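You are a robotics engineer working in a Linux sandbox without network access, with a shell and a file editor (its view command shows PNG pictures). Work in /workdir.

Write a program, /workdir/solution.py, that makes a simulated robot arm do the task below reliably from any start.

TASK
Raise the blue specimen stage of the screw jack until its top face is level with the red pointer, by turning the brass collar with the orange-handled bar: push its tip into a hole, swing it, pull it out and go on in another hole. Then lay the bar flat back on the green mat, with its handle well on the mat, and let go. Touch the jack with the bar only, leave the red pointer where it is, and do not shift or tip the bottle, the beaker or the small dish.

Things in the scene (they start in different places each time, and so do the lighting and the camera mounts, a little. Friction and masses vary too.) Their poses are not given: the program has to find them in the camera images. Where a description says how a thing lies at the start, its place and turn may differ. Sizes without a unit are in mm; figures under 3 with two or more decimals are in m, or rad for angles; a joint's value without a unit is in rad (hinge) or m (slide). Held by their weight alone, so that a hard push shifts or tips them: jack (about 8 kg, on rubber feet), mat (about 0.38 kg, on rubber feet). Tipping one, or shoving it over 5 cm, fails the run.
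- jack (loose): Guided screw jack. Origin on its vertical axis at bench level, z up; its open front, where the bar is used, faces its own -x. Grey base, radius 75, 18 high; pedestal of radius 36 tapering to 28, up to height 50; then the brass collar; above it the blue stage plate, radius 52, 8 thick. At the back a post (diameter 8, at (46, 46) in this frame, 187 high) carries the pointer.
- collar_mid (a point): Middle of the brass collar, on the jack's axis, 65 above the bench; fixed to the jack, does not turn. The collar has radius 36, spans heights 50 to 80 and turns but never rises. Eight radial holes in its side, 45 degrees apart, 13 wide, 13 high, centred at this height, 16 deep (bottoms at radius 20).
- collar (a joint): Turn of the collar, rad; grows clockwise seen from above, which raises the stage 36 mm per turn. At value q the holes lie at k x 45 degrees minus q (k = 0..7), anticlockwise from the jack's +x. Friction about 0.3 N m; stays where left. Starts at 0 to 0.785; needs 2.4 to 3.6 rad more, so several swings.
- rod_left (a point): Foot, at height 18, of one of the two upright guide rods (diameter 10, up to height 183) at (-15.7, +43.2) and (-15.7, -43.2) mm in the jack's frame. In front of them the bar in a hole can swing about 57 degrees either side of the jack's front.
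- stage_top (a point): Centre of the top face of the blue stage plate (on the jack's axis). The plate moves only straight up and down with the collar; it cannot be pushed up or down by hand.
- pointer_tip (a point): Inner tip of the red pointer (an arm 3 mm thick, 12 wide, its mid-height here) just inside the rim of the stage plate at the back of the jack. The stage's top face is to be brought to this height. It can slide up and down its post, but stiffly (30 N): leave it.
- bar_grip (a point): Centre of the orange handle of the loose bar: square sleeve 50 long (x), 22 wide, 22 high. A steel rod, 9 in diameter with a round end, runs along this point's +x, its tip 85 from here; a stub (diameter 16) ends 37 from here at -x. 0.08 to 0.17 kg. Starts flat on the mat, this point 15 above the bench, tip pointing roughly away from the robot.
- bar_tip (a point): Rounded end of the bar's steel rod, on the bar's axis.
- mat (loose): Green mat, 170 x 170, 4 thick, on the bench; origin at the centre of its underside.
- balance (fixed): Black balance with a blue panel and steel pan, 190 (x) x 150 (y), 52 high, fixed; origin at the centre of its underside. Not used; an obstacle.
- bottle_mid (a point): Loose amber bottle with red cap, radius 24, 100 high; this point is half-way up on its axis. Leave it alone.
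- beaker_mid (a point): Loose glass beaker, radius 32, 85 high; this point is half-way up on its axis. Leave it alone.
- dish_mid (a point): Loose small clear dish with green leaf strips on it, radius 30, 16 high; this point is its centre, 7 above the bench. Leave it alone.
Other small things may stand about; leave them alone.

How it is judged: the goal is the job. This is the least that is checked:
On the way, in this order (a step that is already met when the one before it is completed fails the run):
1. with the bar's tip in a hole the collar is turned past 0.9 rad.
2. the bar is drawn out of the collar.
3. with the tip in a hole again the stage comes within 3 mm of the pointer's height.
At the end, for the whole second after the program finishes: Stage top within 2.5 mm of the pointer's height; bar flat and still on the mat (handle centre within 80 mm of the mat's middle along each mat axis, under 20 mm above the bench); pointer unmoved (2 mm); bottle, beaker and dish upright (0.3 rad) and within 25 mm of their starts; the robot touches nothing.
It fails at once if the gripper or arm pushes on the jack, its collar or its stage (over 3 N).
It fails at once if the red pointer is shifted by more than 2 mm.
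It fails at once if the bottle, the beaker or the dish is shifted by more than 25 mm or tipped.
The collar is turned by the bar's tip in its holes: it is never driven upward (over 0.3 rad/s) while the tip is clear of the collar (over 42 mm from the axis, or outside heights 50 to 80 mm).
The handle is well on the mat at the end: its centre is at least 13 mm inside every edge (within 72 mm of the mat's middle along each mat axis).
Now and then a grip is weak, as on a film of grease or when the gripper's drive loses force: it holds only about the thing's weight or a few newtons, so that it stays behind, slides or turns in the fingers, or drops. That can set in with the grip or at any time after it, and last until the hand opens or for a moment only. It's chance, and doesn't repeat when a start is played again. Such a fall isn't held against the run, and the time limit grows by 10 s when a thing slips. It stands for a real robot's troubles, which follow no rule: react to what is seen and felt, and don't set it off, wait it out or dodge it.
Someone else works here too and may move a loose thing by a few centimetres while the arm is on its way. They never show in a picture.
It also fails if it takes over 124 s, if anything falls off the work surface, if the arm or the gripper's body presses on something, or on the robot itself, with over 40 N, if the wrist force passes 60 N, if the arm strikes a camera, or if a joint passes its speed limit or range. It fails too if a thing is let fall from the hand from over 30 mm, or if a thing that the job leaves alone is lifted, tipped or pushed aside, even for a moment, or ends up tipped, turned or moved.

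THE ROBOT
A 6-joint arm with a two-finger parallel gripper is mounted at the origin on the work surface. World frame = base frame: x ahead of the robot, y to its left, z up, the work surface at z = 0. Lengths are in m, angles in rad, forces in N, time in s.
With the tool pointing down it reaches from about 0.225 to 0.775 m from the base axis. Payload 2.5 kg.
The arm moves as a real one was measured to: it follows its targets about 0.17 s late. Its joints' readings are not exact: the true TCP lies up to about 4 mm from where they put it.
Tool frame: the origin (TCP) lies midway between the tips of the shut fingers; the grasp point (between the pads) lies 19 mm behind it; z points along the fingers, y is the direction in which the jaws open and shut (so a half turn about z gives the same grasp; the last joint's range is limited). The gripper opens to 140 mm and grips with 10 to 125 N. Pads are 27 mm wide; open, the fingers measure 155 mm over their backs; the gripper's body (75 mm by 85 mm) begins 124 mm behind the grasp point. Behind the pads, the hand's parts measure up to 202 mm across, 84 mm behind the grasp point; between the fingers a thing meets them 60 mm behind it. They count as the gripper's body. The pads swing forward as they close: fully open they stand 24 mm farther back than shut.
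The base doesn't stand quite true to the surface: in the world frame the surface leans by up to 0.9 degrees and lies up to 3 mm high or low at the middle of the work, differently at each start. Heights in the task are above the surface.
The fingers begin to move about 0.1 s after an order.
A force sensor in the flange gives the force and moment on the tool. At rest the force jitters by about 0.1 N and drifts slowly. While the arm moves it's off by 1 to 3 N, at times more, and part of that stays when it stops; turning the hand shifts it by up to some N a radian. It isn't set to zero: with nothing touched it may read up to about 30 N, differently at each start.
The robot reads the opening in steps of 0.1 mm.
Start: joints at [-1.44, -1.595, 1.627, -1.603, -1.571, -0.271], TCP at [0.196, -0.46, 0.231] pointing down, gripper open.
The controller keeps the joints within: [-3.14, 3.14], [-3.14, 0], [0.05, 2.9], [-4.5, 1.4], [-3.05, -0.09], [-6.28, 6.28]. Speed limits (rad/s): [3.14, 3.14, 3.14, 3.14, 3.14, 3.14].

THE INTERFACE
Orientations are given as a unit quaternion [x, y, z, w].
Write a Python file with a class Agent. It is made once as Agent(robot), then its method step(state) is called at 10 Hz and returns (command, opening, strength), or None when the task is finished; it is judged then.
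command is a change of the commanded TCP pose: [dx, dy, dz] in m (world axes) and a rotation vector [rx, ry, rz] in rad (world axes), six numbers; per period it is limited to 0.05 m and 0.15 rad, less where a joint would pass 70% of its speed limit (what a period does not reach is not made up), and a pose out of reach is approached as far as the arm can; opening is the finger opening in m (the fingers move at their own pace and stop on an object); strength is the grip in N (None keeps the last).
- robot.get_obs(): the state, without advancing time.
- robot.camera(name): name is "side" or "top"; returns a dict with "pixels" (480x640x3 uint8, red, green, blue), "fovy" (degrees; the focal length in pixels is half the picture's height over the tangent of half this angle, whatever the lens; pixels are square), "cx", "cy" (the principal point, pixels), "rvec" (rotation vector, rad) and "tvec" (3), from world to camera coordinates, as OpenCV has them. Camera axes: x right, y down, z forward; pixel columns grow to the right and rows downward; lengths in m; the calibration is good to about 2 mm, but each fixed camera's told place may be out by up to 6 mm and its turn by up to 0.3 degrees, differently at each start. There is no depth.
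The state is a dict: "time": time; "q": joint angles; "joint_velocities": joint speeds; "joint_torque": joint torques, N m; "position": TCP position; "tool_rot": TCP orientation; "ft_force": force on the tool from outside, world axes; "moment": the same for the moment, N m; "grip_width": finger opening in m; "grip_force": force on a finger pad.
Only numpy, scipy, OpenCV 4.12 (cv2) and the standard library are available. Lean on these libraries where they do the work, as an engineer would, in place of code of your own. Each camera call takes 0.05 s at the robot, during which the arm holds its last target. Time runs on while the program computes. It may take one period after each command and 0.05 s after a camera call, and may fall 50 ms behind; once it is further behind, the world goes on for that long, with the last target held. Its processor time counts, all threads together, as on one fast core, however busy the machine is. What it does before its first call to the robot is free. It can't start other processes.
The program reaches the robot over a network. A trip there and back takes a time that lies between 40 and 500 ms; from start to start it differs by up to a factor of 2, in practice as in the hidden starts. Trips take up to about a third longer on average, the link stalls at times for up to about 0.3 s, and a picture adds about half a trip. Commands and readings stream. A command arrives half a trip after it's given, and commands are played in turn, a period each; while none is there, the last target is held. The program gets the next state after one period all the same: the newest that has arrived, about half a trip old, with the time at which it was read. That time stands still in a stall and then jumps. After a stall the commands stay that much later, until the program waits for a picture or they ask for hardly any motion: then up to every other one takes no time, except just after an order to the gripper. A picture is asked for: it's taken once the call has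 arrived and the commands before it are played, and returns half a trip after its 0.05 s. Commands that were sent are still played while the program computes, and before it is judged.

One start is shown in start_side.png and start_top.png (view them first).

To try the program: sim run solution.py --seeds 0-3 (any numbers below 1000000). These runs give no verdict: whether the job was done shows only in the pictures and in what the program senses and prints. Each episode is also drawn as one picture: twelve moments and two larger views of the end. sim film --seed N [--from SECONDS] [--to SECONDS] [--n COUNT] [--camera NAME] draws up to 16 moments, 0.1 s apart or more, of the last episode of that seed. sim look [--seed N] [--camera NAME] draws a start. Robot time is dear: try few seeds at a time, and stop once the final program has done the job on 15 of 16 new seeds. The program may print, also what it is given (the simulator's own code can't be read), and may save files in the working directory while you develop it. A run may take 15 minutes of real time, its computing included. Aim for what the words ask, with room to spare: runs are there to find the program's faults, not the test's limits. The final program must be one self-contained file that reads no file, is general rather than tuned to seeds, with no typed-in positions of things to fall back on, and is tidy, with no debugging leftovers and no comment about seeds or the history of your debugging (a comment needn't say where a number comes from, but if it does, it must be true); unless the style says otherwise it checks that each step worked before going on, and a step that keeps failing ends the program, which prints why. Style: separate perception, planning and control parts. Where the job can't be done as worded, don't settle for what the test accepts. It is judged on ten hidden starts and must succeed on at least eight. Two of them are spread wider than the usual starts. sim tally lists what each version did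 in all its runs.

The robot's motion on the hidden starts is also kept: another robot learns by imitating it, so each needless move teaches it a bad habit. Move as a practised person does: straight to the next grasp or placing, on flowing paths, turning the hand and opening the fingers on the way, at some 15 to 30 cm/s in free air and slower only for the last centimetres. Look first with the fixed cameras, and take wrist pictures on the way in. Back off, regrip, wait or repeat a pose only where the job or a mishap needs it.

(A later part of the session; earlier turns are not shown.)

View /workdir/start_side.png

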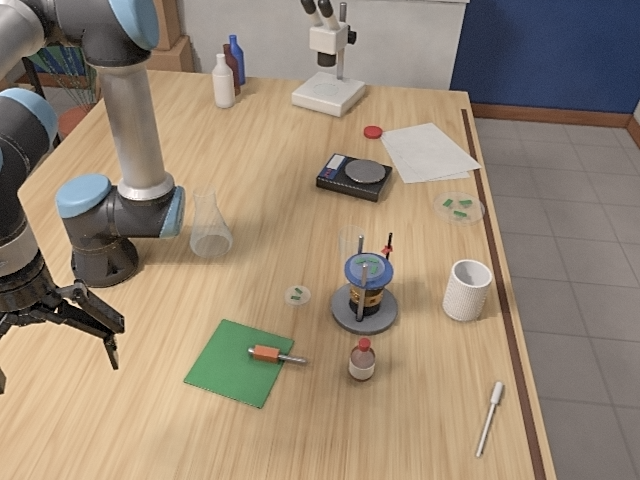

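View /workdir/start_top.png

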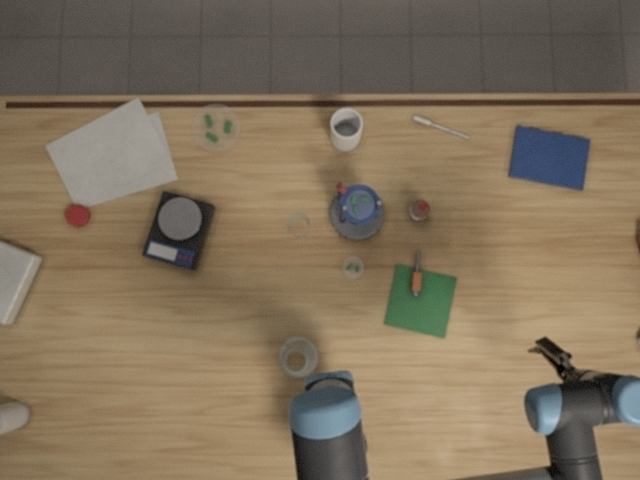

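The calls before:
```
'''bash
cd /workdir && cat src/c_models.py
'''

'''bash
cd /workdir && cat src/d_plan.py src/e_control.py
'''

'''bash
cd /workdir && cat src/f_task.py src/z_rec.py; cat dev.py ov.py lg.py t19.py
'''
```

```text
# ======================================================================================
# Perception: the things in the scene
# ======================================================================================

def jack_frame(scene, view=None):
    """The jack's own frame.  Its "size" takes up any bias in where edges appear."""
    frame = pose(scene["collar"], 0.0, *scene["lean"]) @ pose(yaw=scene["heading"])
    frame[:3, :3] *= scene["size"]
    return raised(frame, -COLLAR_HEIGHT)


def raised(frame, height):
    return shifted(frame, height * frame[:3, 2])


def hand_frame(scene, view):
    return shifted(view.tool, scene["hand"])


def jack_solids(view):
    """Base, foot of the pedestal, collar, guide rods and post.  From above only the base is sharp."""
    rim, sides = ("low", "sides") if view.name == "side" else (None, None)
    return [Cylinder(0.075, (-0.001, 0.018), edges="low high", bevel=0.003),
            Cylinder(0.036, (0.018, 0.020), edges=rim, bevel=0.002),
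            Cylinder(COLLAR_RADIUS, (0.050, 0.080), edges=rim, bevel=0.002),
            Cylinder(0.005, (0.026, 0.183), (-0.0157, 0.0432), edges=sides),
            Cylinder(0.005, (0.026, 0.183), (-0.0157, -0.0432), edges=sides),
            Cylinder(0.004, (0.020, 0.187), (0.046, 0.046), edges=sides)]


def stage_solids(view):
    return [Cylinder(0.052, (-0.008, 0.0), edges="low high lip" if view.name == "side" else "low high", bevel=0.001)]


def finger_solids(view):
    """The two finger tips, then the linkage and the body, which only hide things."""
    inner = max(view.opening / 2, 0.0105)
    tip = -0.024 * (view.opening / 0.14) ** 2
    width = (0.001 - PAD_HALF, PAD_HALF - 0.001)
    return [Box((-PAD_HALF, PAD_HALF), (side * inner, side * (inner + 0.0045)), (tip - 0.065, tip)) for side in (-1, 1)] + [
        Box(width, (side * (inner + near), side * (inner + far)), span, edges=False)
        for near, far, span in ((0.0, 0.01, (-0.06, -0.035)), (0.0, 0.028, (-0.09, -0.06)), (-0.005, 0.046, (-0.125, -0.09)))
        for side in (-1, 1)] + [Cylinder(0.04, (-0.36, -0.14), edges=None)]


def bar_solids(view):
    return [Box((-0.025, 0.025), (-HANDLE_HALF, HANDLE_HALF), (-HANDLE_HALF, HANDLE_HALF)),
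            Cylinder(0.004, (0.025, BAR_TIP - 0.003), axis=0, edges="sides"),
            Cylinder(0.008, (-BAR_STUB, -0.025), axis=0, edges=None)]


CAP=[Cylinder(0.037, (-0.385, -0.36), edges="low sides", bevel=0.006)]

JACK = Model(jack_solids, jack_frame)
STAGE = Model(stage_solids, lambda scene, view: raised(jack_frame(scene), scene["stage"]))
POINTER_ARM = Model(lambda view: [Box((0.046, 0.065), (-0.006, 0.006), (-0.0015, 0.0015))],
                    lambda scene, view: raised(jack_frame(scene), scene["pointer"]) @ pose(yaw=np.pi / 4), "red")
POINTER_SLIDE = Model(lambda view: [Box((0.038, 0.054), (0.038, 0.054), (-0.0015, 0.0015))],
                      lambda scene, view: raised(jack_frame(scene), scene["pointer"]), "red")
MAT = Model(lambda view: [Box((-MAT_HALF, MAT_HALF), (-MAT_HALF, MAT_HALF), (0.0, MAT_THICKNESS))],
            lambda scene, view: pose((*scene["mat"], scene["bench"]), 0.0, *scene["lean"]) @ pose(yaw=scene["mat_heading"]),
            "green")
LOOSE_BAR = Model(bar_solids, lambda scene, view: pose(scene["bar"] + scene["bench"] * UP, *scene["bar_angles"]),
                  "orange", shadowed=True)
HELD_BAR = Model(bar_solids, lambda scene, view: hand_frame(scene, view) @ bar_in_tool(scene["grip"]), "orange")
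FINGERS = Model(finger_solids, hand_frame, "dark", False)
WRIST_CAP = Model(lambda view: CAP,
                  lambda scene, view: hand_frame(scene, view) @ pose(yaw=-view.last_joint), "blue", shadowed=True)

CAMERA_PRIOR = (0.0, (0.003, 0.003, 0.0025, 0.0025))
CAMERAS = {"side": CAMERA_PRIOR, "top": CAMERA_PRIOR}
GRIP_SPREAD = (0.002, 0.002, 0.015)
MAT_MARGIN = 0.02
RESTING_HEIGHT = MAT_THICKNESS + HANDLE_HALF

Obstacle = namedtuple("Obstacle", "place radius")


class Perception:
    """Keeps the scene up to date from pictures."""

    def __init__(self):
        self.scene = {"side": np.zeros(4), "top": np.zeros(4), "hand": np.zeros(3), "bench": 0.0,
                      "lean": np.zeros(2), "size": 1.0, "heading": 0.0, "stage": 0.13, "pointer": 0.15,
                      "grip": GRIP.copy()}
        self.pointer_readings = []
        self.obstacles = {}

    # -- Looks

    def survey(self, side, top):
        """The first look, with the arm out of the way."""
        self.spot_jack(side, top, ())
        self.fit_jack((side, top), CAMERAS, [], ())
        self.read_pointer(side, ())
        self.read_holes(side, ())
        self.spot_obstacles(side, top)
        if not self.spot_mat(top):
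            raise Failure("the mat is not in sight")
        if not self.spot_bar(None, top, ()):
            raise Failure("the bar is not in sight")

    def locate_bar(self, side, top):
        """Places the loose bar against the open hand, which is close to it."""
        scene = self.scene
        self.lock_camera(FINGERS, side)
        self.lock_camera(WRIST_CAP, top)
        blockers = (FINGERS, JACK, STAGE)
        self.spot_mat(top)
        if not self.spot_bar(side, top, blockers):
            return False
        hand, bar = [(FINGERS, side), (WRIST_CAP, top)], [(LOOSE_BAR, top), (LOOSE_BAR, side)]
        if self.bar_on_mat(0.005):
            scene["bench"] += scene["bar"][2] - RESTING_HEIGHT
            self.support = fit(scene, {**CAMERAS, "bench": (0.0, 0.005), "lean": (0.0, 0.007), "mat": (scene["mat"], 0.01),
                        "mat_heading": (scene["mat_heading"], 0.1)},
                hand + [(MAT, side), (MAT, top)], (*blockers, LOOSE_BAR), 6)
            priors = {"bar": ((*scene["bar"][:2], RESTING_HEIGHT), (0.01, 0.01, 1e-5)),
                      "bar_angles": (scene["bar_angles"], (0.3, 1e-4, 1e-4))}
            return max(fit(scene, priors, bar, blockers, 6)) > 0.4
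        priors = {**CAMERAS, "bar": (scene["bar"], 0.01), "bar_angles": (scene["bar_angles"], (0.3, 0.1, 0.02))}
        return max(fit(scene, priors, bar + hand, (*blockers, LOOSE_BAR), 6)[:2]) > 0.4

    def align(self, side, top, expected_hole):
        """Places the jack against the bar in the hand.  False if that bar cannot be made out."""
        scene = self.scene
        blockers = (FINGERS, HELD_BAR)
        self.lock_camera(FINGERS, side, blockers)
        if not self.spot_grip(side, scene):
            return False
        self.lock_camera(WRIST_CAP, top)
        self.spot_jack(side, top, blockers)
        priors = {**CAMERAS, "grip": (scene["grip"], GRIP_SPREAD)}
        support = self.support = self.fit_jack((side, top), priors, [(HELD_BAR, side), (HELD_BAR, top), (FINGERS, side)], blockers)
        self.read_pointer(side, blockers)
        self.read_holes(side, blockers, expected_hole)
        self.spot_obstacles(side, top)
        self.spot_mat(top)
        return support[0] > 0.4

    def glance(self, side, expected_hole):
        """Reads the stage and the holes.  Returns how far the jack has shifted, and the grip."""
        scene, blockers = self.scene, (FINGERS, HELD_BAR)
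        trial = dict(scene)
        fit(trial, {"side": (scene["side"], (1e-6, 1e-6, 0.02, 0.02))}, [(JACK, side)], (STAGE, *blockers), 12)
        trial["stage"] = self.spot_stage(side, trial)
        fit(trial, {"stage": (trial["stage"], 0.01)}, [(STAGE, side)], (JACK, *blockers), 1)
        pixels = [side.project(scene["collar"], state["side"]) for state in (scene, trial)]
        jack_shift = np.linalg.norm(pixels[1] - pixels[0]) * np.linalg.norm(side.eye - scene["collar"]) / side.focal
        scene["stage"] = trial["stage"]
        self.read_holes(side, blockers, expected_hole)
        return jack_shift, self.read_grip(side)

    def read_grip(self, side):
        """The grip as the side camera shows it, or None if the bar cannot be made out."""
        trial = dict(self.scene)
        blockers = (JACK, STAGE, FINGERS, HELD_BAR)
        if not self.spot_grip(side, trial):
            return None
        self.support = support = fit(trial, {"hand": (0.0, 0.001), "grip": (trial["grip"], GRIP_SPREAD)},
                      [(HELD_BAR, side), (FINGERS, side)], blockers, 2)
        self.trial = trial
        return trial["grip"] if support[0] > 0.4 else None

    def search_bar(self, side, top):
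        """A rough pose of a bar that may lie anywhere."""
        self.spot_mat(top)
        return self.spot_bar(side, top, (FINGERS, JACK, STAGE))

    def inspect_mat(self, top):
        """Whether the bar, as seen from above, lies well on the mat."""
        self.spot_mat(top)
        return self.spot_bar(None, top, (FINGERS,)) and self.bar_on_mat(MAT_MARGIN)

    # -- Rough searches

    def lock_camera(self, model, view, blockers=()):
        """Corrects a camera by where it shows a part of the arm."""
        shift = Outline(model, view, self.scene, blockers).best_shift(self.scene, 8)
        self.scene[view.name] = self.scene[view.name] + np.r_[0, 0, shift / view.focal]

    def plan_view(self, view, tint, grid):
        return view.sample(view.tints[tint], view.project(grid, self.scene[view.name]))

    def spot_jack(self, side, top, blockers):
        """A blue disc on a grey one from above; height and heading from the side."""
        scene = self.scene
        grid = bench_grid(0.018)
        grey, blue = self.plan_view(top, "grey", grid), self.plan_view(top, "blue", bench_grid(0.13))
        place, score = peak(grid, ring_mean(grey, 0, 0.072) - ring_mean(grey, 0.082, 0.1)
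                            + ring_mean(blue, 0, 0.05) - ring_mean(blue, 0.06, 0.085))
        if score < 0.7:
            raise Failure("the jack is not in sight")
        start = scene["collar"] = np.r_[place[:2], COLLAR_HEIGHT]
        shift = Outline(JACK, side, scene, (STAGE, *blockers), slice(3)).best_shift(scene, 12)

        def misses(point):
            return np.concatenate([view.project(start, scene[view.name]) + moved - view.project(point, scene[view.name])
                                   for view, moved in ((side, shift), (top, 0))])

        solution = least_squares(misses, start)
        scene["collar"] = solution.x
        seen = {**scene, "side": scene["side"] + np.r_[0, 0, solution.fun[:2] / side.focal]}
        scene["stage"] = seen["stage"] = self.spot_stage(side, seen)
        seen["pointer"] = scene["stage"] + 0.012
        headings = heading_of(place) + np.arange(-1.0, 1.0, 0.015)
        red = np.array([carry(POINTER_ARM.place({**seen, "heading": heading}, top), np.array([[0.056, 0, 0]]))[0] for heading in headings])
        red = top.sample(cv2.GaussianBlur(top.tints["red"], (0, 0), 2), top.project(red, scene["top"]))
        seen["heading"] = headings[red.argmax()] if red.max() > 0.1 else heading_of(place)
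        uprights = Outline(JACK, side, seen, (STAGE,), slice(3, None))
        scene["heading"], _ = peak(headings, uprights.scores(seen, "heading", headings) / len(uprights.points) + 0.4 * red)

    @staticmethod
    def spot_stage(side, scene):
        heights = np.arange(0.115, 0.16, 0.001)
        return peak(heights, Outline(STAGE, side, scene, (JACK,)).scores(scene, "stage", heights))[0]

    def spot_mat(self, top):
        """The smallest rectangle round the largest green patch.  False if much of it is hidden."""
        grid = bench_grid(self.scene["bench"] + MAT_THICKNESS)
        green = (self.plan_view(top, "green", grid) > 0.5).astype(np.uint8)
        count, labels, stats, _ = cv2.connectedComponentsWithStats(green)
        if count < 2:
            return False
        patch = grid[labels == 1 + stats[1:, cv2.CC_STAT_AREA].argmax(), :2]
        middle, sides, degrees = cv2.minAreaRect(patch.astype(np.float32))
        if np.abs(np.array(sides) - 2 * MAT_HALF).max() > 0.015:
            return False
        self.scene.update(mat=np.array(middle), mat_heading=np.radians(degrees))
        return True

    def spot_bar(self, side, top, blockers):
        """The orange handle from above, its height from the side if given, then the rod's direction."""
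        scene = self.scene
        grid = bench_grid(scene["bench"] + RESTING_HEIGHT)
        orange = self.plan_view(top, "orange", grid)
        place, score = peak(grid, ring_mean(orange, 0, 0.012) - ring_mean(orange, 0.035, 0.05))
        if score < 0.2:
            return False
        near = np.linalg.norm(grid - place, axis=-1) < 0.035
        place = np.average(grid[near], axis=0, weights=orange[near])
        axis = heading_of(np.linalg.eigh(np.cov(grid[near, :2].T, aweights=orange[near]))[1][:, 1])
        views = [top]
        if side and side.shows(side.project(place, scene["side"]), 15):
            views.append(side)
            ray = place + np.arange(-0.015, 0.07, 0.001)[:, None] * unit(top.eye - place)
            blurred = cv2.GaussianBlur(side.tints["orange"], (0, 0), 4)
            higher, score = peak(ray, side.sample(blurred, side.project(ray, scene["side"])))
            place = higher if score > 0.25 else place
        scene["bar"] = place - scene["bench"] * UP

        def trial(angles):
            """The score of a direction of the bar, each camera taking the handle where it sees it."""
            turned = {**scene, "bar_angles": angles}
            outlines = (Outline(LOOSE_BAR, view, turned, blockers) for view in views)
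            return sum(outline.score_at(turned, outline.best_shift(turned, 3)) - 0.4 * len(outline.points) for outline in outlines)

        angles = max((np.array([wrap(yaw), 0, 0]) for yaw in (axis, axis + np.pi)), key=trial)
        if len(views) > 1 and not self.bar_on_mat(0.005):
            angles = max((angles + (0, pitch, 0) for pitch in np.arange(-0.5, 0.51, 0.1)), key=trial)
        scene["bar_angles"] = angles
        return True

    @staticmethod
    def spot_grip(side, scene):
        """How the bar sits between the fingers: the handle's place, then the rod's pitch."""
        for reach, step in (((0.012, 0.008, 0.9), (0.004, 0.004, 0.075)), ((0.003, 0.003, 0.06), (0.0015, 0.0015, 0.02))):
            axes = (np.arange(-end, end + gap / 2, gap) for end, gap in zip(reach, step))
            changes = np.stack(np.meshgrid(*axes), -1).reshape(-1, 3)
            outline = Outline(HELD_BAR, side, scene, (FINGERS, STAGE))
            scores = outline.scores(scene, "grip", scene["grip"] + changes) / max(len(outline.points), 1)
            doubt = 0.03 * np.linalg.norm(changes / (0.005, 0.005, 0.05), axis=1).clip(max=3)
            scene["grip"], score = peak(scene["grip"] + changes, scores - doubt)
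        return score > 0.5

    def spot_obstacles(self, side, top):
        """The bottle by its red cap, the beaker as a pale hollow ring.  What is not seen stays as it was."""
        x, y = self.scene["collar"][:2]
        region = {"x": (x - 0.25, x + 0.15), "y": (y - 0.3, y + 0.3)}
        grid = bench_grid(0.097, **region)
        free = np.linalg.norm(grid[..., :2] - (x, y), axis=-1) > 0.105
        from_side, from_top = (ring_mean(self.plan_view(view, "red", grid), 0, 0.009) for view in (side, top))
        place, score = peak(grid, free * (cv2.dilate(from_side, np.ones((5, 5))) + from_top))
        if score > 1.15:
            self.obstacles["bottle"] = Obstacle(place[:2], 0.024)
            free &= np.linalg.norm(grid - place, axis=-1) > 0.055

        if np.linalg.norm(top.tool[:2, 3] - (x, y)) < 0.3:
            free &= np.abs((grid - top.tool[:3, 3]) @ top.tool[:3, 1]) > 0.06
        pale = self.plan_view(top, "pale", bench_grid(0.085, **region))
        plain = cv2.erode((np.abs(pale) < 0.22).astype(np.float32), np.ones((3, 3)))
        wall, hollow, around = (ring_mean(pale * plain, *ring) / np.maximum(ring_mean(plain, *ring), 0.1)
                                for ring in ((0.02, 0.032), (0, 0.012), (0.038, 0.05)))
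        free &= ring_mean(plain, 0, 0.032) > 0.9
        place, score = peak(grid, free * np.minimum(wall - around, 2 * (wall - hollow)))
        if score > 0.045:
            self.obstacles["beaker"] = Obstacle(place[:2], 0.032)

    # -- Measurements

    def fit_jack(self, views, priors, sightings, blockers):
        """Fits the jack along with other sightings and returns the support of those."""
        scene = self.scene
        priors = {**priors, "collar": ((*scene["collar"][:2], COLLAR_HEIGHT), (0.02, 0.02, 0.004)),
                  "heading": (scene["heading"], 0.1), "stage": (scene["stage"], 0.01),
                  "lean": (0.0, (0.007, 0.003)), "size": (0.99, 0.01)}
        own = [(model, view) for view in views for model in (JACK, STAGE)]
        support = fit(scene, priors, own + sightings, (JACK, STAGE, *blockers))
        if min(support[:2]) < 0.5:
            raise Failure("the jack's outline does not match the side picture")
        return support[len(own):]

    def read_pointer(self, side, blockers):
        scene, parts = self.scene, (POINTER_ARM, POINTER_SLIDE)
        blockers = (JACK, *parts, *blockers)
        if self.pointer_readings:
            heights = scene["pointer"] + np.arange(-0.004, 0.004, 0.0002)
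        else:
            heights = scene["stage"] + np.arange(2.1, 3.9, 0.035) * LEAD
        scene["pointer"] = heights.mean()
        outlines = [Outline(part, side, scene, blockers) for part in parts]
        height, score = peak(heights, sum(outline.scores(scene, "pointer", heights) for outline in outlines))
        self.ps = score
        if score > 15:
            self.pointer_readings.append(height)
        if not self.pointer_readings:
            raise Failure("the pointer is not in sight")
        scene["pointer"] = np.mean(self.pointer_readings)

    def read_holes(self, side, blockers, expected=None):
        """The world heading of a hole, from the collar's wall unrolled into a strip.

        A hole can look darker or brighter than the brass round it, so only sizes of contrast count.
        """
        scene = self.scene
        frame = jack_frame(scene)
        aside = np.radians(np.arange(-66, 66.1, 1.5))
        headings = heading_of(side.eye - scene["collar"]) + aside
        local = headings - scene["heading"]
        wall = COLLAR_RADIUS * np.c_[np.cos(local), np.sin(local), 0 * local] + np.arange(0.053, 0.0781, 0.001)[:, None, None] * UP
        points = carry(frame, wall.reshape(-1, 3))
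        hidden = hidden_by(JACK, points, side, scene)[3:]
        hidden += [part for model in blockers for part in hidden_by(model, points, side, scene)]
        hidden = np.any(hidden, axis=0).reshape(wall.shape[:2]).any(axis=0)
        weights = np.cos(aside) * (np.convolve(hidden, np.ones(3), "same") == 0)
        strip = side.sample(side.log, side.project(points, scene["side"]), cv2.INTER_CUBIC).mean(axis=1).reshape(wall.shape[:2])

        candidates = np.arange(0, HOLE_PITCH, 0.01)
        off_hole = np.abs(wrap(headings - candidates[:, None], HOLE_PITCH)) - HOLE_WIDTH / 2 / COLLAR_RADIUS
        inside, at_wall = np.clip(0.5 - off_hole / 0.06, 0, 1), np.exp(-(off_hole / 0.06) ** 2)
        brass = (strip[1:4].mean(axis=0) + strip[21:24].mean(axis=0)) / 2
        cues = ((1.0, inside, np.abs(strip[9:17] - brass)),
                (1.0, at_wall, np.abs(np.gradient(strip[8:18], axis=1))),
                (0.5, inside, np.abs(np.gradient(strip, axis=0))[16:21]))
        trend = np.c_[weights, weights * aside]
        detrend = weights[:, None] * (np.eye(len(aside)) - trend @ np.linalg.pinv(trend))
        scores = sum(share * unit(pattern @ detrend) @ unit(np.sqrt(cue.mean(axis=0)) @ detrend)
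                     for share, pattern, cue in cues)
        self.raw = peak(candidates, scores)
        if expected is not None:
            scores -= (wrap(candidates - expected, HOLE_PITCH) / 0.15) ** 2
        scene["hole"], _ = peak(candidates, scores)

    def bar_on_mat(self, margin):
        """Whether the loose bar lies low on the mat, with its handle this far inside every edge."""
        scene = self.scene
        local = (scene["bar"] - (*scene["mat"], 0)) @ pose(yaw=scene["mat_heading"])[:3, :3]
        return np.abs(local[:2]).max() < MAT_HALF - margin and scene["bar"][2] < 0.03
```

```text
# ======================================================================================
# Planning
# ======================================================================================
# A hand pose is (x, y, z, yaw, lean) of the TCP; a path is one hand pose per period.

TRAVEL_SPEED, SWING_SPEED, ACCELERATION = 0.28, 0.18, 0.5
CARRY_HEIGHT = 0.13             # passes over the bottle and the beaker
OPENING = 0.046

# Distances of the bar's tip from the jack's axis.
TIP_FAR, TIP_CLEAR, TIP_SEATED = 0.100, 0.054, 0.025
SWING_LIMIT = np.radians(50)    # either side of the front, short of the guide rods
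BACKLASH = 0.07                 # how far the collar trails the bar that turns it
LEVEL_ENOUGH = 0.0006
GRIP_TOLERANCE = (0.011, 0.009, 0.15)


def hand_pose(hand):
    return pose(hand[:3], hand[3], -hand[4], np.pi)


def hand_on_bar(position, yaw, grip, pitch=0.0):
    """The hand pose that has a given grip on a bar."""
    return np.r_[(pose(position, yaw, pitch) @ tool_in_bar(grip))[:3, 3], yaw, grip[2] - pitch]


def backed_off(hand, back, up):
    """The hand pose moved back along the bar's line and up."""
    return hand + np.r_[up * UP - back * along(hand[3]), 0, 0]


def hovering(grasp):
    """Where the hand stops before a grasp: close to the bar, without hiding it from the cameras."""
    return backed_off(grasp, 0.04, 0.055)


def tip_shift(grip, other):
    """How far apart two grips put the bar's tip."""
    return np.linalg.norm((bar_in_tool(grip) - bar_in_tool(other)) @ (BAR_TIP, 0, 0, 1))


def at_height(hand, height):
    return np.r_[hand[:2], height, hand[3:]]


def smooth_path(corners, speed=TRAVEL_SPEED, limit=None, to_hands=np.asarray, acceleration=ACCELERATION):
    """A path that rounds off the corners, within limits on speed and acceleration.

    limit(points, distance to go) gives further speed limits along the way.
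    """
    degree = min(2, len(corners) - 1)
    knots = np.r_[np.zeros(degree), np.linspace(0, 1, len(corners) - degree + 1), np.ones(degree)]
    points = BSpline(knots, np.array(corners), degree)(np.linspace(0, 1, 400))
    hands = to_hands(points)
    moves = np.diff(hands, axis=0) * (1, 1, 1, 0.18, 0.3)
    steps = np.linalg.norm(moves, axis=1) + 1e-9
    travelled = np.r_[0, np.cumsum(steps)]
    bend = np.linalg.norm(np.diff(unit(moves), axis=0), axis=1) / steps[1:]
    speeds = np.r_[0, np.clip(np.sqrt(2 * acceleration / (bend + 1e-9)), 0.02, speed), 0]
    if limit:
        speeds = np.minimum(speeds, limit(points, travelled[-1] - travelled))
    speeds = np.sqrt((speeds ** 2 + 2 * acceleration * np.abs(travelled - travelled[:, None])).min(axis=1))
    times = np.r_[0, np.cumsum(2 * steps / (speeds[1:] + speeds[:-1]))]
    ticks = np.linspace(0, times[-1], max(int(np.ceil(times[-1] / PERIOD)), 1) + 1)[1:]
    return np.stack([np.interp(ticks, times, column) for column in hands.T], axis=1)


def gentle_end(points, to_go):
    return 0.008 + 2.2 * to_go


def hand_clearance(hand, scene, obstacles):
    """The least room between the half-open hand and the jack or the things that stand near it."""
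    back = np.arange(0, 0.2, 0.01)
    half_x = np.where(back > 0.14, 0.04, 0.018)
    half_y = np.minimum(OPENING / 2 + 0.012 + 0.7 * np.maximum(back - 0.045, 0), 0.075)
    points = carry(hand_pose(hand), np.vstack([np.c_[i * half_x, j * half_y, -back]
                                               for i in (-1, 0, 1) for j in (-1, -0.5, 0, 0.5, 1)]))
    axis = scene["collar"][:2]
    cylinders = [(axis, 0.075, 0.018), (axis, 0.055, 0.187), *((*thing, 0.1) for thing in obstacles.values())]
    return min(np.maximum(np.linalg.norm(points[:, :2] - place, axis=1) - radius, points[:, 2] - top).min()
               for place, radius, top in cylinders)


def plan_grasp(scene, obstacles):
    """The grip and hand pose for the loose bar: the usual grip, or the nearest with room for the hand."""
    yaw, pitch, _ = scene["bar_angles"]
    options = []
    for lean in GRIP[2] * np.array([1, 0.5, 0, -0.75]):
        for slide in (0, -0.008, 0.008):
            grip = np.array([GRIP[0] + slide, GRIP[1] + PAD_HALF * (abs(np.sin(lean)) - np.sin(GRIP[2])), lean])
            hand = hand_on_bar(scene["bar"] + scene["bench"] * UP, wrap(yaw), grip, pitch)
            room = min(hand_clearance(stop, scene, obstacles) for stop in (hand, hovering(hand)))
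            if room > 0.008:
                return grip, hand
            options.append((room, grip, hand))
    room, grip, hand = max(options, key=lambda option: option[0])
    if room < 0.002:
        raise Failure("there is no room for the hand round the bar")
    return grip, hand


def plan_approach(start, hover):
    """From anywhere to the hovering pose, over everything that stands on the bench."""
    if np.linalg.norm(start[:2] - hover[:2]) < 0.06 and abs(start[3] - hover[3]) < 0.5:
        return smooth_path([start, hover])
    above = at_height(backed_off(hover, 0.03, 0), 0.21)
    rise = [at_height(start, 0.21)] if start[2] < 0.19 else []
    return smooth_path([start, *rise, at_height(0.7 * above + 0.3 * start, 0.22), above, hover])


def plan_step_aside(start):
    """Up, and round the robot's base towards its right, to clear the cameras' view."""
    turned = pose(yaw=-0.45)[:2, :2] @ start[:2] * min(0.42 / np.linalg.norm(start[:2]), 1)
    return smooth_path([start, at_height(backed_off(start, 0.02, 0), 0.23), np.r_[turned, 0.23, heading_of(turned), GRIP[2]]])


def plan_descent(start, grasp):
    over = [backed_off(grasp, 0.025, 0.05)] if np.linalg.norm((start - hovering(grasp))[:4]) > 0.015 else []
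    return smooth_path([start, *over, backed_off(grasp, 0.012, 0.03), grasp], 0.15, gentle_end)


def plan_release(scene, place, yaw, grip):
    """The last corners of the way that lays the bar flat on the mat.

    A bar that has swung far round in the fingers, or whose grip is not known, is landed tip first
    and drawn back until it lies flat.
    """
    place = np.r_[place, scene["bench"] + RESTING_HEIGHT + 0.001]
    if grip is not None and abs(grip[2] - GRIP[2]) < 0.3:
        goal = hand_on_bar(place, yaw, grip)
        return [at_height(goal, max(goal[2], place[2] - HANDLE_HALF + 0.002 + PAD_HALF * abs(np.sin(grip[2]))))]
    goal = hand_on_bar(place + 0.005 * UP, yaw, GRIP)
    dip = 1.0 if grip is None else max(grip[2] - GRIP[2], 0.0)
    return [backed_off(goal, BAR_TIP * (np.cos(angle) - 1), BAR_TIP * np.sin(angle)) for angle in (dip, dip / 2, 0)]


def swing_window(scene, obstacles):
    """The lowest and highest heading of the bar at which the hand clears rods, bottle and beaker."""
    limit = SWING_LIMIT if len(obstacles) == 2 else np.radians(47.5)
    low, high = -limit, limit
    for place, radius in obstacles.values():
        offset = scene["collar"][:2] - place
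        bearing, distance = wrap(heading_of(offset) - scene["heading"]), np.linalg.norm(offset)
        berth = np.arcsin(min((radius + 0.034) / distance, 1))
        if distance < 0.27 and bearing > 0:
            high = min(high, bearing - berth)
        elif distance < 0.27:
            low = max(low, bearing + berth)
    if high - low < HOLE_PITCH + 2 * BACKLASH:
        raise Failure("the bottle and the beaker leave no room to swing the bar")
    return scene["heading"] + low, scene["heading"] + high


def plan_stroke(hole, window, remaining, may_finish):
    """The heading at which the bar goes in, and how far it then turns the collar."""
    low, high = window
    start = high - (high - hole) % HOLE_PITCH
    if not may_finish:
        return start, min(start - low - BACKLASH, remaining - 0.8)
    if remaining < 0:
        return start - HOLE_PITCH * (start - remaining + BACKLASH > high), remaining
    if start - HOLE_PITCH - remaining - BACKLASH > low:
        start -= HOLE_PITCH
    return start, min(start - low - BACKLASH, remaining)


class JackPaths:
    """Paths with the bar in hand, laid out round the jack's axis so that they never cross it.

    A station is (heading from the TCP to the axis, distance from the axis, z, yaw, lean).
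    """

    def __init__(self, scene):
        self.collar, self.front, self.grip = scene["collar"], scene["heading"], scene["grip"]

    def hands(self, stations):
        around, distance = stations[:, 0], stations[:, 1:2]
        return np.c_[self.collar[:2] - distance * np.c_[np.cos(around), np.sin(around)], stations[:, 2:]]

    def station(self, hand):
        offset = self.collar[:2] - hand[:2]
        return np.r_[heading_of(offset), np.linalg.norm(offset), hand[2:]]

    def aimed(self, heading, tip, rise=0.0):
        """The station with the bar level and pointing at the axis, its tip that far from it."""
        return np.array([heading, tip + BAR_TIP - self.grip[0], self.collar[2] + self.grip[1] + rise, heading, self.grip[2]])

    def tip_distance(self, hand):
        return self.station(hand)[1] - BAR_TIP + self.grip[0]

    def path(self, start, stations, speed=TRAVEL_SPEED, limit=None):
        return smooth_path([self.station(start), *stations], speed, limit, self.hands)

    def arch(self, outer, inner):
        """Corners of the way over the bottle and the beaker, from a place on the bench to the jack's front."""
        outer = np.r_[outer[0], max(outer[1], 0.17), outer[2:]]
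        gate = self.front + np.clip(outer[0] - self.front, -0.8, 0.8)
        share = np.clip((gate - outer[0]) / (inner[0] - outer[0] + 1e-9), 0.3, 0.9)
        return [at_height(outer, max(0.09, outer[2])),
                at_height(outer + 0.1 * (inner - outer), CARRY_HEIGHT + 0.005),
                at_height(outer + share * (inner - outer), CARRY_HEIGHT + 0.005)]

    def clear_of_stage(self, start):
        """Corners that draw the tip out from under the stage, if it is there."""
        room = np.linalg.norm(start[:2] + BAR_TIP * along(start[3])[:2] - self.collar[:2])
        return [self.station(backed_off(start, (0.09 - room) * share, 0.012 * share ** 2))
                for share in (0.4, 1) if room < 0.075]

    def lookout(self, heading):
        """The place in front of the jack where both cameras see the bar well."""
        return self.aimed(np.clip(heading, self.front - 0.4, min(self.front + 0.5, 0.45)), TIP_FAR, 0.03)

    def to_jack(self, start, heading):
        corners, goal = self.clear_of_stage(start), self.lookout(heading)
        return self.path(start, [*corners, *self.arch([self.station(start), *corners][-1], goal), goal])

    def to_mat(self, start, landing):
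        corners, landing = self.clear_of_stage(start), [self.station(hand) for hand in landing]
        here = [self.station(start), *corners][-1].copy()
        here[1] = max(here[1], TIP_FAR + BAR_TIP)
        return self.path(start, [*corners, *self.arch(landing[0], here)[::-1], *landing], limit=gentle_end)

    def into_hole(self, start, heading):
        """Creeps while the tip enters the hole's mouth."""
        mouth = self.aimed(heading, COLLAR_RADIUS)[1]
        tips = (0.062,) * bool(self.tip_distance(start) > 0.075) + (0.047, 0.04, TIP_SEATED)
        return self.path(start, [self.aimed(heading, tip) for tip in tips], 0.18, lambda points, to_go: np.interp(
            points[:, 1] - mouth, (-0.009, -0.005, 0.001, 0.04), (0.018, 0.009, 0.009, 0.18)))

    def swing(self, start, heading):
        return self.path(start, [self.aimed(heading, TIP_SEATED)], SWING_SPEED)

    def out_of_hole(self, start, heading, onward):
        """Straight out along the hole, then on through further stations."""
        mouth = self.aimed(heading, COLLAR_RADIUS)[1]
        return self.path(start, [self.aimed(heading, 0.029), self.aimed(heading, 0.04), self.aimed(heading, TIP_CLEAR + 0.004), *onward],
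                         limit=lambda points, to_go: np.interp(points[:, 1] - mouth, (0, 0.015), (0.05, TRAVEL_SPEED)))


# ======================================================================================
# Control
# ======================================================================================

GRIP_STRENGTH, LIGHT_GRIP = 100, 12


class Mishap(Exception):
    """Something went wrong that a fresh grasp can put right."""


class Arm:
    """Streams paths to the robot.  Its motions are generators that yield one command per period."""

    def __init__(self, robot, state):
        self.robot, self.state = robot, state
        self.target, self.frame = self.measured(), tool_pose(state)
        self.opening, self.strength = state["grip_width"], GRIP_STRENGTH
        self.holding = False
        self.trail = deque([self.target], maxlen=3)
        self.tare()

    def update(self, state):
        self.state = state
        self.trail.append(self.measured())

    def measured(self):
        yaw, pitch, _ = Rotation.from_quat(np.array(self.state["tool_rot"])).as_euler("ZYX")
        return np.r_[self.state["position"], yaw, -pitch]

    def tare(self):
        self.zero = np.array(self.state["ft_force"])

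    def force(self):
        """The force on the hand: along the bar, to its left and up."""
        return (self.state["ft_force"] - self.zero) @ pose(yaw=self.measured()[3])[:3, :3]

    def has_bar(self):
        return 0.011 < self.state["grip_width"] < 0.034

    def grips_firmly(self):
        return self.has_bar() and self.state["grip_force"] > 0.4 * self.strength

    def command(self, hand):
        frame = hand_pose(hand)
        turn = Rotation.from_matrix(frame[:3, :3] @ self.frame[:3, :3].T).as_rotvec()
        change = np.r_[frame[:3, 3] - self.frame[:3, 3], turn]
        self.target, self.frame = np.array(hand), frame
        return change, self.opening, self.strength

    def check_grip(self):
        if self.holding and not self.grips_firmly():
            self.holding = False
            raise Mishap("the grip has gone weak" if self.has_bar() else "the bar has left the fingers")

    def hold(self, periods):
        for _ in range(periods):
            yield self.command(self.target)

    def wait_for(self, condition, periods):
        for _ in range(periods):
            if condition():
                return True
            yield self.command(self.target)
        return condition()

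    def follow(self, path, stop=lambda: False, ready=lambda hand: True):
        """Plays a path, waiting before a pose until ready(pose).  False if stop() cut it short."""
        for hand in path:
            for _ in range(20):
                self.check_grip()
                if stop():
                    return False
                if ready(hand):
                    break
                yield self.command(self.target)
            else:
                return False
            yield self.command(hand)
        return True

    def feels(self, force):
        return np.linalg.norm(self.force()) > force

    def move(self, path):
        """Plays a path through free air, and backs off from anything it meets."""
        if not (yield from self.follow(path, lambda: self.feels(25))):
            yield from self.back_off()
            raise Mishap("the hand has met something")

    def back_off(self):
        """Returns to where the hand was just before the latest reading."""
        back = np.array(self.trail[0])
        back[3] = self.target[3] + wrap(back[3] - self.target[3])
        self.holding = False
        yield from self.follow(smooth_path([self.target, back], acceleration=2.0))

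    def look(self, *names):
        """Takes pictures once the arm has come to rest."""
        yield from self.hold(2)
        views = {}
        for name in names:
            shot = self.robot.camera(name)
            self.update(self.robot.get_obs())
            views[name] = View(name, shot, self.state)
        self.check_grip()
        self.tare()
        return views
```

```text
# ======================================================================================
# Task
# ======================================================================================

class Task:
    def __init__(self, arm):
        self.arm = arm
        self.eyes = Perception()
        self.scene = self.eyes.scene
        self.first_height = None
        self.level = False

    def run(self):
        arm = self.arm
        self.eyes.survey(**(yield from arm.look("side", "top")))
        self.first_height = self.scene["stage"]
        troubled = False
        for _ in range(6):
            try:
                if troubled:
                    yield from self.recover()
                if not (self.level and self.eyes.bar_on_mat(MAT_MARGIN)):
                    yield from self.pick_up()
                    if not self.level:
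                        yield from self.raise_stage()
                    yield from self.put_down(self.scene["grip"])
                if self.eyes.inspect_mat(**(yield from arm.look("top"))):
                    return
                raise Mishap("the bar is not well on the mat")
            except Mishap as mishap:
                print(f"{arm.state['time']:.1f} s: {mishap}")
                troubled, arm.holding = True, False
        raise Failure("the bar keeps getting away")

    # -- Taking and leaving the bar

    def pick_up(self):
        arm, scene = self.arm, self.scene
        arm.opening, arm.strength = OPENING, GRIP_STRENGTH
        _, planned = plan_grasp(scene, self.eyes.obstacles)
        yield from arm.move(plan_approach(arm.target, hovering(planned)))
        if not self.eyes.locate_bar(**(yield from arm.look("top", "side"))):
            raise Mishap("the bar cannot be made out under the hand")
        scene["grip"], grasp = plan_grasp(scene, self.eyes.obstacles)
        if abs(grasp[3] - planned[3]) > 0.8 or np.linalg.norm((grasp - planned)[:3]) > 0.08:
            raise Mishap("the bar is not where it was")

        if not (yield from arm.follow(plan_descent(arm.target, grasp), lambda: arm.feels(12))):
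            yield from arm.follow(smooth_path([arm.target, at_height(arm.target, arm.measured()[2] + 0.003)]))
        arm.opening = 0.0
        yield from arm.hold(3)
        if not (yield from arm.wait_for(arm.grips_firmly, 10)):
            yield from self.let_go()
            raise Mishap("the fingers have not got a firm hold of the bar")
        arm.holding = True

    def put_down(self, grip):
        arm, scene = self.arm, self.scene
        if np.linalg.norm(arm.target[:2] - scene["mat"]) < MAT_HALF and self.eyes.bar_on_mat(MAT_MARGIN) and not self.level:
            landing = plan_release(scene, scene["bar"][:2], arm.target[3], grip)
            path = smooth_path([arm.target, *landing], limit=gentle_end)
        else:
            yaw = np.clip(arm.target[3], -0.35, 0.35)
            landing = plan_release(scene, scene["mat"] - 0.015 * along(yaw)[:2], yaw, grip)
            path = JackPaths(scene).to_mat(arm.target, landing)
        above = np.flatnonzero(path[:, 2] > landing[0][2] + 0.012)
        split = above[-1] + 1 if len(above) else 0
        yield from arm.move(path[:split])
        arm.holding = False
        if len(landing) > 1:
            arm.strength = LIGHT_GRIP
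        yield from arm.follow(path[split:], lambda: arm.feels(15))
        yield from arm.hold(1)
        yield from self.let_go()

    def let_go(self):
        arm = self.arm
        arm.opening = OPENING
        yield from arm.hold(3)
        yield from arm.follow(smooth_path([arm.target, backed_off(arm.target, 0.012, 0.03), hovering(arm.target)]))

    def recover(self):
        """Gets the bar out of the hand and finds where it lies."""
        arm, scene = self.arm, self.scene
        paths = JackPaths(scene)
        if arm.opening == 0:
            yield from arm.back_off()
            if paths.tip_distance(arm.target) < 0.075 and arm.target[2] > 0.05:
                heading = np.clip(arm.target[3], *swing_window(scene, self.eyes.obstacles))
                yield from arm.follow(paths.out_of_hole(arm.target, heading, [paths.aimed(heading, 0.085, 0.015)]))
            side = (yield from arm.look("side"))["side"]
            if arm.has_bar():
                yield from self.put_down(self.eyes.read_grip(side))
            else:
                arm.opening = OPENING
        for _ in range(3):
            if self.eyes.search_bar(**(yield from arm.look("top", "side"))):
                return
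            yield from arm.move(plan_step_aside(arm.target))
        raise Failure("the bar is nowhere in sight")

    # -- Working the jack

    def remaining(self):
        return (self.scene["pointer"] - self.scene["stage"]) / LEAD

    def next_stroke(self, hole, remaining):
        """The job is not finished in the stroke that first takes the collar a radian on."""
        turned = (self.scene["pointer"] - self.first_height) / LEAD - remaining
        return plan_stroke(hole, swing_window(self.scene, self.eyes.obstacles), remaining, turned > 1.0)

    def raise_stage(self):
        arm, scene = self.arm, self.scene
        heading, _ = self.next_stroke(scene["hole"], self.remaining())
        yield from arm.move(JackPaths(scene).to_jack(arm.target, heading))
        yield from self.align()
        misses = 0
        for _ in range(14):
            if self.level:
                return
            heading, turn = self.next_stroke(scene["hole"], self.remaining())
            push = yield from self.insert(heading)
            if push is None:
                yield from self.stroke(heading, turn)
            else:
                misses += 1
                yield from self.find_hole(heading, push, misses)
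        raise Failure("the stage does not come level with the pointer")

    def align(self, expected_hole=None):
        """Measures the jack against the bar in the hand."""
        scene, before = self.scene, self.scene["grip"]
        if not self.eyes.align(**(yield from self.arm.look("top", "side")), expected_hole=expected_hole):
            scene["grip"] = before
            raise Mishap("the bar cannot be made out in the hand")
        if (np.abs(scene["grip"] - GRIP) > GRIP_TOLERANCE).any():
            raise Mishap("the bar sits badly in the fingers")
        self.level = abs(self.remaining()) * LEAD < 2 * LEVEL_ENOUGH

    def look_again(self, expected_hole=None):
        arm, paths = self.arm, JackPaths(self.scene)
        heading = arm.target[3]
        yield from arm.move(paths.path(arm.target, [paths.aimed(heading, 0.075), paths.lookout(heading)]))
        yield from self.align(expected_hole)

    def insert(self, heading):
        """Pushes the tip into a hole.  If it is stopped, draws back and returns the force it met."""
        arm, paths = self.arm, JackPaths(self.scene)

        def reached():
            return paths.tip_distance(arm.measured())

        def blocked():
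            return arm.force()[0] < -8 or arm.feels(20)

        def close_behind(hand):
            return paths.tip_distance(hand) > min(reached(), COLLAR_RADIUS + 0.001) - 0.0055

        if (yield from arm.follow(paths.into_hole(arm.target, heading), blocked, close_behind)):
            yield from arm.wait_for(lambda: blocked() or reached() < 0.0295, 10)
            if not blocked():
                return None
        push = arm.force()
        print("blocked", push, reached())
        yield from arm.follow(paths.path(arm.target, [paths.aimed(heading, max(reached() + 0.01, 0.046))]))
        yield from arm.wait_for(lambda: not arm.feels(5), 8)
        return push

    def find_hole(self, heading, push, misses):
        """Corrects the aim after the tip was stopped.

        A hole's edge pushes the round tip towards the hole.  Plain wall calls for a fresh look,
        and after that for feeling round the collar.
        """
        scene = self.scene
        sideways = push[1:] / max(-push[0], 1.0) - (0.0, 0.15)
        if np.linalg.norm(sideways) > 0.35:
            left, up = 0.003 * unit(sideways)
            scene["hole"] = heading - left / COLLAR_RADIUS
            scene["collar"] = scene["collar"] + up * UP
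        elif misses % 4 == 1:
            yield from self.look_again()
        else:
            scene["hole"] = heading + HOLE_PITCH / 3

    def stroke(self, heading, turn):
        """Swings the bar, draws it out, and checks the stage on the way to the next hole."""
        arm, scene, paths = self.arm, self.scene, JackPaths(self.scene)
        swing = paths.swing(arm.target, heading - turn - np.sign(turn) * BACKLASH)
        if not (yield from arm.follow(swing, lambda: arm.feels(32))):
            raise Mishap("the swing has met too much force")
        hole, expected = heading - turn, self.remaining() - turn
        if abs(expected) * LEAD < LEVEL_ENOUGH:
            onward = [paths.aimed(hole, 0.085, 0.015)]
        else:
            heading, _ = self.next_stroke(hole, expected)
            onward = [paths.aimed(heading, TIP_CLEAR + 0.004), paths.aimed(heading, TIP_CLEAR - 0.002)]
        yield from arm.follow(paths.out_of_hole(arm.target, hole, onward))

        jack_shift, grip = self.eyes.glance(**(yield from arm.look("side")), expected_hole=hole)
        print("   expected %.2f turn %.2f" % (expected, turn))
        self.level = jack_shift < 0.003 and abs(self.remaining()) * LEAD < 2 * LEVEL_ENOUGH
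        slipped = grip is None or tip_shift(grip, scene["grip"]) > 0.004
        if self.level:
            scene["grip"] = grip if slipped and grip is not None else scene["grip"]
        elif slipped or jack_shift > 0.002 or abs(self.remaining() - expected) > 0.3:
            yield from self.look_again()


class Agent:
    def __init__(self, robot):
        self.robot = robot
        self.arm = self.commands = None

    def step(self, state):
        if self.arm is None:
            self.arm = Arm(self.robot, state)
            self.commands = Task(self.arm).run()
        self.arm.update(state)
        try:
            return next(self.commands, None)
        except Failure as failure:
            print(f"Stopped: {failure}")
            return None


import pickle, copy, time as _time, traceback
np.set_printoptions(precision=4,suppress=True,linewidth=200)
_Base=Agent
class _Rob:
    def __init__(s,r): s.r=r; s.shots=[]
    def camera(s,n):
        d=s.r.camera(n); s.shots.append([n,d,None]); return d
    def get_obs(s):
        o=s.r.get_obs(); s.shots[-1][2]=o; return o
CALLS=[]
def _wrap(name):
    f=getattr(Perception,name)
    def g(self,*a,**k):
        a=tuple(k[n] for n in('side','top') if n in k)+a+tuple(v for n,v in k.items() if n not in('side','top'))
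        c=dict(name=name,n=len(ROB.shots),before=copy.deepcopy(self.__dict__),args=[x.name if isinstance(x,View) else x for x in a]);CALLS.append(c);t=_time.process_time()
        r=f(self,*a);c.update(after=copy.deepcopy(self.scene),result=r,cpu=_time.process_time()-t)
        if name=='align': print('align',r,self.scene['grip'],self.scene['collar'],np.round(self.support,2),'rem %.2f'%((self.scene['pointer']-self.scene['stage'])/LEAD),np.round(self.pointer_readings,4),'hole %.2f %.2f'%(self.raw[0]-c['before']['scene']['hole'],self.raw[1]),list(self.obstacles))
        if name=='glance': print('glance %.1f'%(r[0]*1e3),r[1],'rem %.2f'%((self.scene['pointer']-self.scene['stage'])/LEAD),'hole %.3f %.2f'%(wrap(self.raw[0]-a[1],HOLE_PITCH),self.raw[1]))
        if name=='locate_bar': print('locate',r,'bench %.4f'%self.scene['bench'],self.scene['bar']-c['before']['scene']['bar'],self.scene['bar_angles']-c['before']['scene']['bar_angles'])
        if name in('inspect_mat','search_bar'): print(name,r,self.scene['bar'],self.scene['bar_angles'],self.scene['bar'][:2]-self.scene['mat'])
        c['before']['obstacles']={k:tuple(v) for k,v in c['before']['obstacles'].items()}
        return r
    setattr(Perception,name,g)
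for _n in('survey','locate_bar','align','glance','inspect_mat','search_bar'):
    if hasattr(Perception,_n): _wrap(_n)
class Agent(_Base):
    def __init__(s,r):
        global ROB
        ROB=_Rob(r); super().__init__(ROB); s.log=[]
    def step(s,st):
        try: c=super().step(st)
        except Exception: traceback.print_exc(file=__import__('sys').stdout); c=None
        g=s.commands; names=[]
        while g is not None and hasattr(g,'gi_code'): names.append(g.gi_code.co_name); g=g.gi_yieldfrom
        s.log.append(dict(st,target=s.arm.target.copy(),tag='/'.join(names[1:]),F=s.arm.force(),open=s.arm.opening))
        if c is None:
            key='%08d'%(abs(ROB.shots[0][1]['tvec'][0])*1e8); print('KEY',key)
            for k in CALLS: k['before']['obstacles']={a:tuple(v) for a,v in k['before']['obstacles'].items()}
            pickle.dump((s.log,ROB.shots,CALLS),open('/workdir/runs/k%s.pkl'%key,'wb'))
        return c
import glob
from util import *
exec(''.join(open(f).read() for f in sorted(glob.glob('/workdir/src/[a-d]_*.py'))))
np.set_printoptions(precision=4,suppress=True,linewidth=200)
def toolof(st):
    T=np.eye(4);T[:3,:3]=Rotation.from_quat(st['tool_rot']).as_matrix();T[:3,3]=st['position'];return T
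def mk(n,shot,st):
    v=View(n,shot,st);v.rgb=shot['pixels'];return v
def first(s):
    D=load(s);return [mk(n,D[n][0],D['st']) for n in('side','top')]
def blank(): return dict(side=np.zeros(4),top=np.zeros(4),lean=np.zeros(2),size=1.,heading=0.,stage=.126)
def draw(v,scene,models,p,w,h,k,blockers=None):
    c=v.project(np.array(p),scene[v.name]);im=crop(v.rgb,*c,w,h,k)
    for m in models:
        for q in Outline(m,v,scene,models if blockers is None else blockers).pixels(scene): cv2.circle(im,tuple(np.round((q-c+(w/2,h/2))*k).astype(int).tolist()),1,(0,255,255),-1)
    return im
def run(s): return pickle.load(open('/workdir/runs/r%d.pkl'%s,'rb'))
def views(shots,c):
    names=[a for a in c['args'] if isinstance(a,str)]
    d={x[0]:mk(*x) for x in shots[c['n']-len(names):c['n']]}
    return d
def replay(shots,c):
    import copy
    d=views(shots,c);P=Perception();P.__dict__.update(copy.deepcopy(c['before']));P.obstacles={k:Obstacle(*v) for k,v in P.obstacles.items()}
    r=getattr(P,c['name'])(*[d[a] if isinstance(a,str) else a for a in c['args']]);return P,d,r
from dev import *
import sys
a=[]
for s in map(int,sys.argv[2:]):
  log,shots,calls=run(s)
  for c in calls:
    if c['name'] not in sys.argv[1].split(','): continue
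    P,d,r=replay(shots,c);sc=P.scene
    print(s,c['name'],r,'cpu %.2f'%c['cpu'],'grip',sc['grip'],'bench %.4f'%sc['bench'],sc.get('bar'),sc.get('bar_angles'),'side',sc['side'],'top',sc['top'],np.round(getattr(P,'support',0),2))
    if c['name']=='glance': sc=P.trial
    for n,v in d.items():
        if c['name']=='locate_bar': M=(LOOSE_BAR,MAT,FINGERS)+((WRIST_CAP,) if n=='top' else ())
        else: M=(HELD_BAR,FINGERS,JACK,STAGE)
        p=v.tool[:3,3]+(v.tool[:3,0]*.03 if n=='side' or c['name']!='locate_bar' else -v.tool[:3,2]*.16)
        a.append(draw(v,sc,M,p,80,64,8) if n=='side' or c['name']!='locate_bar' else draw(v,sc,M,p,160,128,4))
save('z.png',grid(a,3))
from dev import *
import sys
np.set_printoptions(precision=1)
log,shots,calls=run(int(sys.argv[1]));t0,t1=float(sys.argv[2]),float(sys.argv[3]);k=int(sys.argv[4]) if len(sys.argv)>4 else 1
for l in log[::k]:
    if t0<=l['time']<=t1:
        cs=[c for c in calls if shots[c['n']-1][2]['time']<=l['time']+.3] or calls;sc=cs[-1]['after'];J=JackPaths(sc);e=Rotation.from_quat(l['tool_rot']).as_euler('ZYX');h=np.r_[l['position'],e[0],-e[1]]
        print('%.2f %-30s cmd r%.1f z%.1f a%.1f | r%.1f z%.1f a%.1f'%(l['time'],l['tag'][-30:],J.tip_distance(l['target'])*1e3,l['target'][2]*1e3,np.degrees(l['target'][3]-sc['heading']),J.tip_distance(h)*1e3,h[2]*1e3,np.degrees(h[3]-sc['heading'])),l['F'],'Mz%.2f w%.1f g%.0f'%(l['moment'][2],l['grip_width']*1e3,l['grip_force']))
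from dev import *
import dev,sys
from scipy.optimize import least_squares
D=[]
for s in map(int,sys.argv[1:]):
    log,shots,calls=run(s)
    for c in calls:
        if c['name']=='align':
            c['args']=c['args'][:2]+[None];P,d,r=replay(shots,c)
            if r: D.append((P.scene,d['top']))
for r in(.037,.038,.039,.04,.041):
    dev.CAP[:]=[Cylinder(r,(-.39,-.37),edges='low sides',bevel=.006)];A=[];b=[];S=[]
    for sc,v in D:
        sc=dict(sc);S+=fit(sc,{'hand':(0,(.02,.02,1e-6))},[(WRIST_CAP,v)],(),5);F=WRIST_CAP.place(sc,v);ray=F[:3,3]-.39*F[:3,2]-v.eye
        M=np.c_[np.eye(2),-ray[:2]/ray[2]];A.append(M@F[:3,:3]);b.append(sc['hand'][:2]*1e3)
    A=np.vstack(A);b=np.hstack(b);x=np.linalg.lstsq(np.vstack([A,np.eye(3)*.1]),np.r_[b,0,0,0],rcond=None)[0];res=(b-A@x).reshape(-1,2)
    print(r,np.round(np.mean(S),2),x.round(1),res.std(0).round(1),res[:,1].round(1))
```

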